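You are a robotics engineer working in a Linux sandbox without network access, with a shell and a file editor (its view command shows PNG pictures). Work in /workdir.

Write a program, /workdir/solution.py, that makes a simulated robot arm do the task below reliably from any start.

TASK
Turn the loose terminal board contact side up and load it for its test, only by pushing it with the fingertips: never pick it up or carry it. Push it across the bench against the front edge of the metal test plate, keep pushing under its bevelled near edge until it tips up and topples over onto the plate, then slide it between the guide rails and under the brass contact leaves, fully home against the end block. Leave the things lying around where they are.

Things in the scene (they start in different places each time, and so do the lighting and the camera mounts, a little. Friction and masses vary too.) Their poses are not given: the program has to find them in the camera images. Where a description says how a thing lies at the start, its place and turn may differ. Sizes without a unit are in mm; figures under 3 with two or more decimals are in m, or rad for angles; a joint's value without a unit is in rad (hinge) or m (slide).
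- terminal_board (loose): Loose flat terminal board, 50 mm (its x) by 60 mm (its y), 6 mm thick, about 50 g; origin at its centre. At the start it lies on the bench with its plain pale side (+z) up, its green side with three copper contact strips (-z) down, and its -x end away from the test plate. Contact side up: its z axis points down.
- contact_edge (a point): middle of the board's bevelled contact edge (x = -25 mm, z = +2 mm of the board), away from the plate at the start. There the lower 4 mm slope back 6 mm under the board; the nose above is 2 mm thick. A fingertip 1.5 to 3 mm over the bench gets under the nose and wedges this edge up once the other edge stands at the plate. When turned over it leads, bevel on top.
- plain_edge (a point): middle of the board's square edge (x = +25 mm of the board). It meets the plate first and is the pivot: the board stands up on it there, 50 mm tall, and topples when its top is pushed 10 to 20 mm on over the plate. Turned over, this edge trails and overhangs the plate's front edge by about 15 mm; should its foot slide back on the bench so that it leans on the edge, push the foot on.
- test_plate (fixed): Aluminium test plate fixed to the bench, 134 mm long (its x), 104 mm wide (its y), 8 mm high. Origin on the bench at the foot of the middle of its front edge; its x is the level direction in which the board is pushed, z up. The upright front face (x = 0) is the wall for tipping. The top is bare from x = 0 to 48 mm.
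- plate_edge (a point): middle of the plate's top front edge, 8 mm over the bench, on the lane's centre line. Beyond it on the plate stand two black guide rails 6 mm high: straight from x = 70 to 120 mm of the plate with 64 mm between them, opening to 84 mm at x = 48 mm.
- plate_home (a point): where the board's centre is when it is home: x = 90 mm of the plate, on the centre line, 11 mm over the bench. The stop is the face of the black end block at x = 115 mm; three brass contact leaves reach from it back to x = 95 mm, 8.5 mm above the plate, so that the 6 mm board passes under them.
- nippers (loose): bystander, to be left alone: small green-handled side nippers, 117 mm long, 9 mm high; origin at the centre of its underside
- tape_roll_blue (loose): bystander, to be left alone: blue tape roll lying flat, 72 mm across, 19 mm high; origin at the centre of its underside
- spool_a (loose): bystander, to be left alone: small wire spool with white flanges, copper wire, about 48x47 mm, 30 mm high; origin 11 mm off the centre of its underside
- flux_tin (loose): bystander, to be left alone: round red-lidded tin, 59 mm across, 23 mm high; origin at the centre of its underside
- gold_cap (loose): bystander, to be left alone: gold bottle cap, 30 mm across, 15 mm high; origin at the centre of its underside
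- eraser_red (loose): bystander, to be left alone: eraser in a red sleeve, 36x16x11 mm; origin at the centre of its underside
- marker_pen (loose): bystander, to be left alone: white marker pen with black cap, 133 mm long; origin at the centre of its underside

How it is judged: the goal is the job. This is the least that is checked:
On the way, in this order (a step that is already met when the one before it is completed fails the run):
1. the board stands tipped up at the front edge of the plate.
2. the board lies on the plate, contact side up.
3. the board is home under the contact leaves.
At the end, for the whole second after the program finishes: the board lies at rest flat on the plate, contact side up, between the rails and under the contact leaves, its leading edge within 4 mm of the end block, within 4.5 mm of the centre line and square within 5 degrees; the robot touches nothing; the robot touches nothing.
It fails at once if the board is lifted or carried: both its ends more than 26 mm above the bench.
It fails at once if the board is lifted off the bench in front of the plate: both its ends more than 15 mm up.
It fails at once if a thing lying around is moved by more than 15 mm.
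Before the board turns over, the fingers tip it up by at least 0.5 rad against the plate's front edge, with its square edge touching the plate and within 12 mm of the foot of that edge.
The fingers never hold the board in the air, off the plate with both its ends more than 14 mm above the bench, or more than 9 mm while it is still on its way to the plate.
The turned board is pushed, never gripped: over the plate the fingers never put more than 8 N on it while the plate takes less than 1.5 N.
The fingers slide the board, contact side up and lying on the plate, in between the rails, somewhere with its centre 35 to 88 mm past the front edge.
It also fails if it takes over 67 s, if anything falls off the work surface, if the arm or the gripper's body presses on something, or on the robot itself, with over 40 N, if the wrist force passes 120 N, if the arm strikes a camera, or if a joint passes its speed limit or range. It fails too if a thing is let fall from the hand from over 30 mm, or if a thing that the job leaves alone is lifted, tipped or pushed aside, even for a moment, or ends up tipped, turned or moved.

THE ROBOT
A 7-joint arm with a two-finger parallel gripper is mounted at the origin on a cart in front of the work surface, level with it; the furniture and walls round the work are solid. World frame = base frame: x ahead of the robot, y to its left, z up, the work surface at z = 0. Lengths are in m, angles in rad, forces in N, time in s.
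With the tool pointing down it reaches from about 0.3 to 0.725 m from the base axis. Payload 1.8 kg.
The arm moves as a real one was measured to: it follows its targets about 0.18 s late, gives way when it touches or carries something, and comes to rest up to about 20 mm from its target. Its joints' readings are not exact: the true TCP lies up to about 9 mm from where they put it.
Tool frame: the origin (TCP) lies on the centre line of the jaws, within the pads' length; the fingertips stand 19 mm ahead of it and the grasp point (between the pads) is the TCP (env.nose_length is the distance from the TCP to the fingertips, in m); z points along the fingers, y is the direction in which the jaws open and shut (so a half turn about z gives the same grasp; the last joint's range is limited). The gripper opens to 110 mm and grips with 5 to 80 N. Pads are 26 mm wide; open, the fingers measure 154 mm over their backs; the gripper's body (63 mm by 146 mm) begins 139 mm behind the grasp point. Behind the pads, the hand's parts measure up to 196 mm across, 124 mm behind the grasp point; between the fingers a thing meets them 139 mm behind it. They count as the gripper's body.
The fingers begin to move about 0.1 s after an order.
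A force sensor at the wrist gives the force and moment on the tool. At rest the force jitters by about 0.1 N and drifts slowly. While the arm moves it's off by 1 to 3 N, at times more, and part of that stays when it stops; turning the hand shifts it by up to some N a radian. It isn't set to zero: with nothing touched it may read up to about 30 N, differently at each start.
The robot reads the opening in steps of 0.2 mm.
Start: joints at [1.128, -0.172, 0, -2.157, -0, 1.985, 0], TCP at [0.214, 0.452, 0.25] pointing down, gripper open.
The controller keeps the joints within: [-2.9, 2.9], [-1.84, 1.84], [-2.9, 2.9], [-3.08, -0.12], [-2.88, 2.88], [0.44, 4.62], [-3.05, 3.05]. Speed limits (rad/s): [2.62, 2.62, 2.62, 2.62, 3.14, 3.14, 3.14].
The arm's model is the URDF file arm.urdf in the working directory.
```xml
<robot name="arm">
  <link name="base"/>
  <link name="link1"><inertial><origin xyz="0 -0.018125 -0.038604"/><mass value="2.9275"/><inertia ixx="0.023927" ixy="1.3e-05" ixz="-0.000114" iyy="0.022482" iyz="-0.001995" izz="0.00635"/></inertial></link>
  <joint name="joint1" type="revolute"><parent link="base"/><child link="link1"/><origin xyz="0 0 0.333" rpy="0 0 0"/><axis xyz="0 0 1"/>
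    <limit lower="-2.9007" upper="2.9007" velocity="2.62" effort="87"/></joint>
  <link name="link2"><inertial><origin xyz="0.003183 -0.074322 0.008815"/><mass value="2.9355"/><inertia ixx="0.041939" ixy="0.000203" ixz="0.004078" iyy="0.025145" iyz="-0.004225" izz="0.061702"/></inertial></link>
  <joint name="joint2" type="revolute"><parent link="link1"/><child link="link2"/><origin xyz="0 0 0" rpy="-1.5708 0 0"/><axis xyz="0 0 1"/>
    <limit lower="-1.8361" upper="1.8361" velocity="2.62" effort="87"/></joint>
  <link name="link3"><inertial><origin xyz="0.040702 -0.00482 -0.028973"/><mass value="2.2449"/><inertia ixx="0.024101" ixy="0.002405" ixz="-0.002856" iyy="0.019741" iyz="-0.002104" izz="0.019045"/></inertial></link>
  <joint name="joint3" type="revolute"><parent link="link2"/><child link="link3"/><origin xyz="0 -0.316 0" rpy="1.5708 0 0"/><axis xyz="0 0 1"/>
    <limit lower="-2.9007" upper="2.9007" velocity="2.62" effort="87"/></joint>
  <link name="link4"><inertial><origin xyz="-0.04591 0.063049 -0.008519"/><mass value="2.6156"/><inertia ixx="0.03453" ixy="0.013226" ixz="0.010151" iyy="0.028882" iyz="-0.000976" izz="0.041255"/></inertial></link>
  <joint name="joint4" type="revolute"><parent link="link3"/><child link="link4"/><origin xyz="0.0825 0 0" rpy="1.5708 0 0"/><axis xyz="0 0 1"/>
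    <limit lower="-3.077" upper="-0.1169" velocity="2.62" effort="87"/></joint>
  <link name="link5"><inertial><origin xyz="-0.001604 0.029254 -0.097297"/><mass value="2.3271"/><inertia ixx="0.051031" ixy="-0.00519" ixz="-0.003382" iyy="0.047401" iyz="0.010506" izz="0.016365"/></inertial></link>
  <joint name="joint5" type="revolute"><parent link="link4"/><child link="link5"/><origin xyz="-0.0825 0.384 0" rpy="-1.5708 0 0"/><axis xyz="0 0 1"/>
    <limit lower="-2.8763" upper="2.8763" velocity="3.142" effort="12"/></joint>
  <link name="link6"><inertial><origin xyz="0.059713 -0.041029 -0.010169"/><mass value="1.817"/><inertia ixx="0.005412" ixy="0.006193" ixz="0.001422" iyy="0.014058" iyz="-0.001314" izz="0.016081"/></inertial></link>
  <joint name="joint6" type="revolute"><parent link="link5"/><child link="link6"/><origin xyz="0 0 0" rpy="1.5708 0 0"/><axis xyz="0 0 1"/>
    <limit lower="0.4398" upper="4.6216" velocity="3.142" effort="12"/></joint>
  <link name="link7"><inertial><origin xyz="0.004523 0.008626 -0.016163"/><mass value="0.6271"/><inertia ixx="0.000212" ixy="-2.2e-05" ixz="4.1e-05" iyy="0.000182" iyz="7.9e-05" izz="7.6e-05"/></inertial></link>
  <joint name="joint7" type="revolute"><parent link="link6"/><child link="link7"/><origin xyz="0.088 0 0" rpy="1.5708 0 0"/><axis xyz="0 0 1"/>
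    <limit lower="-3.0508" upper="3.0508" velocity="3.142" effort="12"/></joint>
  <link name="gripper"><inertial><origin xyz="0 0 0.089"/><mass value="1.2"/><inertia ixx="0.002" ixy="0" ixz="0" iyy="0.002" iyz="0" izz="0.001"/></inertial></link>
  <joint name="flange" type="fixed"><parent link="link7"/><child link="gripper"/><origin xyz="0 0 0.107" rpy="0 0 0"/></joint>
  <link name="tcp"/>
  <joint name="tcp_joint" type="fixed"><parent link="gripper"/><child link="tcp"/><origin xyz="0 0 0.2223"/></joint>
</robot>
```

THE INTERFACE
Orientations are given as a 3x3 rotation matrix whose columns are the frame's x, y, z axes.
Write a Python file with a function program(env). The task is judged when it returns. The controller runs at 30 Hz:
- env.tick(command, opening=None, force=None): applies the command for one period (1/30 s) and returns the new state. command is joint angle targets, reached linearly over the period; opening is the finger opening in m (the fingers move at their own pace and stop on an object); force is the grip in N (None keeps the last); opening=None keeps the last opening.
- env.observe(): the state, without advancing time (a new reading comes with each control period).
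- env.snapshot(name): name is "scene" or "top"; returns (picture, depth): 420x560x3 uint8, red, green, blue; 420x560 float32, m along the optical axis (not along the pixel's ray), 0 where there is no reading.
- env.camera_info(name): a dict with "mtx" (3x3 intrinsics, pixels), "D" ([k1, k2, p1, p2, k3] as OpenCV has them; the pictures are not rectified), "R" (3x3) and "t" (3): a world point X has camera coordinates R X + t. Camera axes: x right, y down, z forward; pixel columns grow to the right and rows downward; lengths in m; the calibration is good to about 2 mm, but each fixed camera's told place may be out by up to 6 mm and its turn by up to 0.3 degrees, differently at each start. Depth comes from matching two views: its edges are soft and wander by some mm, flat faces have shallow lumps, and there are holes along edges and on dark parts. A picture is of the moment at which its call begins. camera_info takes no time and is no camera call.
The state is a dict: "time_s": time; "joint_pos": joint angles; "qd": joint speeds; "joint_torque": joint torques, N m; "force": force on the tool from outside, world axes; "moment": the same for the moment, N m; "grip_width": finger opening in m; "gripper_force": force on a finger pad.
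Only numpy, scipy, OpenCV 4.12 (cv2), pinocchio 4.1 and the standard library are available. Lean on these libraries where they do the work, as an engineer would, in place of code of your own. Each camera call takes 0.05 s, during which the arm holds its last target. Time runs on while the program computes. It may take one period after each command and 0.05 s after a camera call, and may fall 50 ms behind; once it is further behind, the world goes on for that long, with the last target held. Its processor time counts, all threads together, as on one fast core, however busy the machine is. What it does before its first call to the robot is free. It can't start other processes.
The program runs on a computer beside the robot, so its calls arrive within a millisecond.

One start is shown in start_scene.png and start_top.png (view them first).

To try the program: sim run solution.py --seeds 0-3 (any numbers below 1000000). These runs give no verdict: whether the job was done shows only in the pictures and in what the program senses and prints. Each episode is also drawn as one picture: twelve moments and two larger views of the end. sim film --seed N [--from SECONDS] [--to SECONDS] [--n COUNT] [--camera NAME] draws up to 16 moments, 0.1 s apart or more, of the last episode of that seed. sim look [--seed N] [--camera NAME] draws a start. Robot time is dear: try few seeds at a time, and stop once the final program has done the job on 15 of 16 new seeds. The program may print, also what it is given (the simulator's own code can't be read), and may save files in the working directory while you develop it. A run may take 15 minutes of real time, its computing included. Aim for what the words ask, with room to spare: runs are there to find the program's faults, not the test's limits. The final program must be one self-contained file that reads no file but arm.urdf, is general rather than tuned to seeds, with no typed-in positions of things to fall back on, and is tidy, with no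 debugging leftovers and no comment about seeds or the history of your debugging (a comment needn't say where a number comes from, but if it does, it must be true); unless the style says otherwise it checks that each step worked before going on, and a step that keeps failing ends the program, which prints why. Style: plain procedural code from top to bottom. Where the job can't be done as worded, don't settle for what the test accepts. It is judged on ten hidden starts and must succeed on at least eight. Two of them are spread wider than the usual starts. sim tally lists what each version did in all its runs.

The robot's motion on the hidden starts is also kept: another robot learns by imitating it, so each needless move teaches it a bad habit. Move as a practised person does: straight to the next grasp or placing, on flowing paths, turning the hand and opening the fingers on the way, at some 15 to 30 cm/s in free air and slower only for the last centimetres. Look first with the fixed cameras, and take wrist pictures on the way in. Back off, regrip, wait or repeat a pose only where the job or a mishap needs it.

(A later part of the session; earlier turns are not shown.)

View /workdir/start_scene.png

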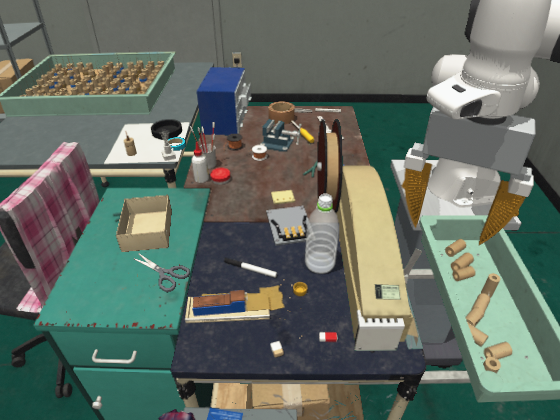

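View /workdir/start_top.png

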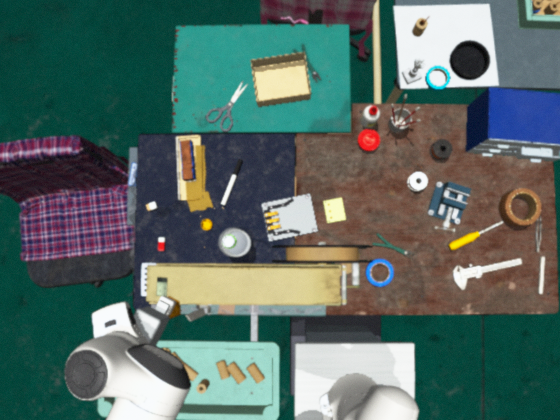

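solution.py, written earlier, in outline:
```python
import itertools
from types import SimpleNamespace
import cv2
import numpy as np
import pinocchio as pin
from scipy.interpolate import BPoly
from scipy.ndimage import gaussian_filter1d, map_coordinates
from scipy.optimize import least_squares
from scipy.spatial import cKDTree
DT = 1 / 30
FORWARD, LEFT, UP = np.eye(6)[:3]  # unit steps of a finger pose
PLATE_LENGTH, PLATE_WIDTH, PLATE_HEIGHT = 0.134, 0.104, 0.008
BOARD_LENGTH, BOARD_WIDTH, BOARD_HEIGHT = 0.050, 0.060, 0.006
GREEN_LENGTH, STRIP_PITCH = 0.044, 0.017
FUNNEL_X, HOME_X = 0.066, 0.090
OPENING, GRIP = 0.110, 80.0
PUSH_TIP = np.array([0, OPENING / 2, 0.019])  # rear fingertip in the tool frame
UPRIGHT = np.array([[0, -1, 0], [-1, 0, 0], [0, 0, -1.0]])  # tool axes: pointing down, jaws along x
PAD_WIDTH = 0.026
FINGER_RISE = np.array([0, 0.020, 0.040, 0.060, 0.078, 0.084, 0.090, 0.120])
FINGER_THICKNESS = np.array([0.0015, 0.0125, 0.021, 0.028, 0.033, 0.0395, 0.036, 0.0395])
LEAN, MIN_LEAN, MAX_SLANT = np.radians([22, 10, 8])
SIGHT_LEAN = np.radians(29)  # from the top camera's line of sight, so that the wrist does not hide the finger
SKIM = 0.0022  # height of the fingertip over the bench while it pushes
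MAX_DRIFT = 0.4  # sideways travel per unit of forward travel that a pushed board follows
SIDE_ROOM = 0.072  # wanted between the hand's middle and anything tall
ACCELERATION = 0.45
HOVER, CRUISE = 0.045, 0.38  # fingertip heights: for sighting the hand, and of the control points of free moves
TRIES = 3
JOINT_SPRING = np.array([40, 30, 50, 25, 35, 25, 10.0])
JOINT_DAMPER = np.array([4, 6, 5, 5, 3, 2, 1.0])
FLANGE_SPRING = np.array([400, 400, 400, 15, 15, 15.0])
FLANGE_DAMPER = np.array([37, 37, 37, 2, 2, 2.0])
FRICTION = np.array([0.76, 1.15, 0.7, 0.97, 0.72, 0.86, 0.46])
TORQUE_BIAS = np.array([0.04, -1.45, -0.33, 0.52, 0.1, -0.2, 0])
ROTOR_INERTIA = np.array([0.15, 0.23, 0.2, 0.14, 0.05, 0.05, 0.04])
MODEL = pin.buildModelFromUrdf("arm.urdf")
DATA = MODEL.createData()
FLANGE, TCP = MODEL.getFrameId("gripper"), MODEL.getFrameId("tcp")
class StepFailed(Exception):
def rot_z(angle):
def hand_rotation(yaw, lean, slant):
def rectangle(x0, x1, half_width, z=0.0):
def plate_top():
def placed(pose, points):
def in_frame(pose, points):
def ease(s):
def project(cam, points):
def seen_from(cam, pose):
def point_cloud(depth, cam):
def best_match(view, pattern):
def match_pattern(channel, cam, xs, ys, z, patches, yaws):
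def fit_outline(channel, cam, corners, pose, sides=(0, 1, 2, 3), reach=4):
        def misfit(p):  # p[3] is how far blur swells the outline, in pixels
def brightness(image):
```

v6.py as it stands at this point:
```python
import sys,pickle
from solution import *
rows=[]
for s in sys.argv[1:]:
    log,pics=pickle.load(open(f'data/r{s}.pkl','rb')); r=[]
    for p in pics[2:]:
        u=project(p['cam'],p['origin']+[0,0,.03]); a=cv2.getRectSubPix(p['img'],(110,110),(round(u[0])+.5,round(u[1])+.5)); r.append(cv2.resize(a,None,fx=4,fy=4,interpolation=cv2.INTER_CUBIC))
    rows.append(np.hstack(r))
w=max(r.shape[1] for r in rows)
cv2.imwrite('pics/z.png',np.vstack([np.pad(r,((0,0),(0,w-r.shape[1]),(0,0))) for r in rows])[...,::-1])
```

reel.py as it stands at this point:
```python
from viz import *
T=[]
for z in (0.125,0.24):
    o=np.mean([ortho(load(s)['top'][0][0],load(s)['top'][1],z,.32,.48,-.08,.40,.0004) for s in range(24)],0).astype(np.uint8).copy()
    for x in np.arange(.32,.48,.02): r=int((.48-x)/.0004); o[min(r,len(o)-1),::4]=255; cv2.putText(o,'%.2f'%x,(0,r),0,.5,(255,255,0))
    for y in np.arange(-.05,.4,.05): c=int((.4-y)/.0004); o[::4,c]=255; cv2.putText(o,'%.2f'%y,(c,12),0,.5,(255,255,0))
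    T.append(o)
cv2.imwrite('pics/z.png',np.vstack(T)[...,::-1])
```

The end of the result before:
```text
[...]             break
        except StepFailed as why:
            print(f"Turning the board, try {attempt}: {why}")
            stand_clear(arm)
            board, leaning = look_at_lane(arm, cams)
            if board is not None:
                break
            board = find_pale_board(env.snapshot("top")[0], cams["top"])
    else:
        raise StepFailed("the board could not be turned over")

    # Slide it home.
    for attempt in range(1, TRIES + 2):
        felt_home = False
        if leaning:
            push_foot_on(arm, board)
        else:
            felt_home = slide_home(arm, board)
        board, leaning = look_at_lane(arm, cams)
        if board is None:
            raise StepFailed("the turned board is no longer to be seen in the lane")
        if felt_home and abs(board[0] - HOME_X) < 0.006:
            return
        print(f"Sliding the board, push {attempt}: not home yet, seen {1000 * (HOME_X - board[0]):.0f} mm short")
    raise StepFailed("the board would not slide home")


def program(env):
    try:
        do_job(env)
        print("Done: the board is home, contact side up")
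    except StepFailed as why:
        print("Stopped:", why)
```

```bash
cd /workdir; cat > chk.py <<'E'
import sys,pickle
from solution import *
T=[]
for s in sys.argv[1:]:
    log,pics=pickle.load(open(f'data/r{s}.pkl','rb')); g=lambda k:np.array([l[k] for l in log])
    A=log[-1]['axes']; F=g('force')@A; P=np.array([A.T@(tip_pose(l['joint_pos'])[0]-l['origin']) for l in log])*1000
    W=np.array([tip_pose(l['joint_pos'])[0] for l in log])@A*1000; Rf=np.array([tip_pose(l['plan'])[0] for l in log])@A*1000
    lag=np.zeros_like(W); lag[4:]=.8*Rf[1:-3]+.2*Rf[:-4]-W[4:]
    fr=np.zeros_like(F)
    for i in range(22,len(F)): fr[i]=F[i-1:i+1].mean(0)-np.median(F[i-21:i-7],0)
    ch=np.nonzero(np.abs(np.diff(g('origin'),axis=0)).max(1)>0)[0]; tb,tw=ch[1],ch[2]; i=np.arange(len(F)); th=np.argmax(P[:,0]*(i>tw))
    kb=(i>ch[0])&(i<tb-4)&(P[:,2]<12); kw=(i>tb)&(i<tw)&(P[:,0]>-58)&(P[:,0]<-52.5); kh=(i>tw+60)&(P[:,2]<14)&(P[:,0]>-16)&(P[:,0]<62)&(i<th); kp=(i>tb+8)&(i<tw)
    print(s,'noise bench %.1f wall %.1f slide %.1f | lag free %.1f at wall %.1f | z push %.1f..%.1f slide %.1f..%.1f | stop %.1f'%(fr[kb,2].max(),fr[kw,0].min(),fr[kh,0].min(),max(lag[kh,0].max(),lag[kw,0].max()),lag[tw,0],P[kp,2].min(),P[kp,2].max(),P[kh&(P[:,0]>-5),2].min(),P[kh&(P[:,0]>-5),2].max(),P[th,0]))
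    a,b=pics[1]['img'],pics[-1]['img']; u=np.round(project(pics[1]['cam'],[.56,.0,0]))
    cr=lambda im:cv2.resize(cv2.getRectSubPix(im,(161,121),u),None,fx=3,fy=3,interpolation=cv2.INTER_CUBIC)
    o=cr(a).copy(); o[...,1]=cr(b)[...,0]; o[...,2]=cr(b)[...,0]; cv2.putText(o,s,(5,20),0,.7,(255,255,0),2); T.append(o)
while len(T)%4: T.append(T[0]*0)
cv2.imwrite('pics/z.png',np.vstack([np.hstack(T[i:i+4]) for i in range(0,len(T),4)])[...,::-1])
E
python chk.py 14 134 21 8 6 200 283 219 128 208 285
```

View /workdir/pics/z.png

```text
14 noise bench 0.3 wall -0.1 slide -0.2 | lag free 0.3 at wall 4.0 | z push 0.7..2.7 slide 9.3..10.0 | stop 65.7
134 noise bench 0.1 wall -0.2 slide -0.2 | lag free 0.4 at wall 2.9 | z push 0.6..2.9 slide 9.4..10.4 | stop 65.9
21 noise bench 0.3 wall -0.3 slide -0.5 | lag free 0.4 at wall 0.6 | z push 1.8..2.1 slide 10.5..10.7 | stop 65.4
8 noise bench 0.4 wall -0.2 slide -0.8 | lag free 0.4 at wall 1.3 | z push 0.6..1.3 slide 10.5..11.1 | stop 65.1
6 noise bench 0.2 wall 0.1 slide -0.5 | lag free 0.4 at wall 1.1 | z push 1.8..2.0 slide 10.2..11.1 | stop 65.5
200 noise bench 0.2 wall 0.1 slide -0.5 | lag free 0.5 at wall 1.1 | z push 2.4..3.0 slide 11.1..11.3 | stop 65.4
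283 noise bench 0.1 wall -0.1 slide -0.6 | lag free 1.0 at wall 0.5 | z push 2.5..3.1 slide 11.0..11.3 | stop 65.2
219 noise bench 0.2 wall -0.2 slide -0.9 | lag free 0.5 at wall 1.3 | z push 1.7..2.7 slide 10.4..10.9 | stop 64.7
128 noise bench 0.3 wall -0.3 slide -0.7 | lag free 0.4 at wall 0.7 | z push 0.1..1.9 slide 10.5..11.5 | stop 65.1
208 noise bench 0.0 wall 0.2 slide -0.4 | lag free 0.7 at wall 0.5 | z push 0.1..1.9 slide 10.7..10.9 | stop 64.7
285 noise bench 0.4 wall -0.1 slide -0.5 | lag free 0.5 at wall 1.0 | z push 1.0..2.0 slide 10.8..10.9 | stop 65.2
```

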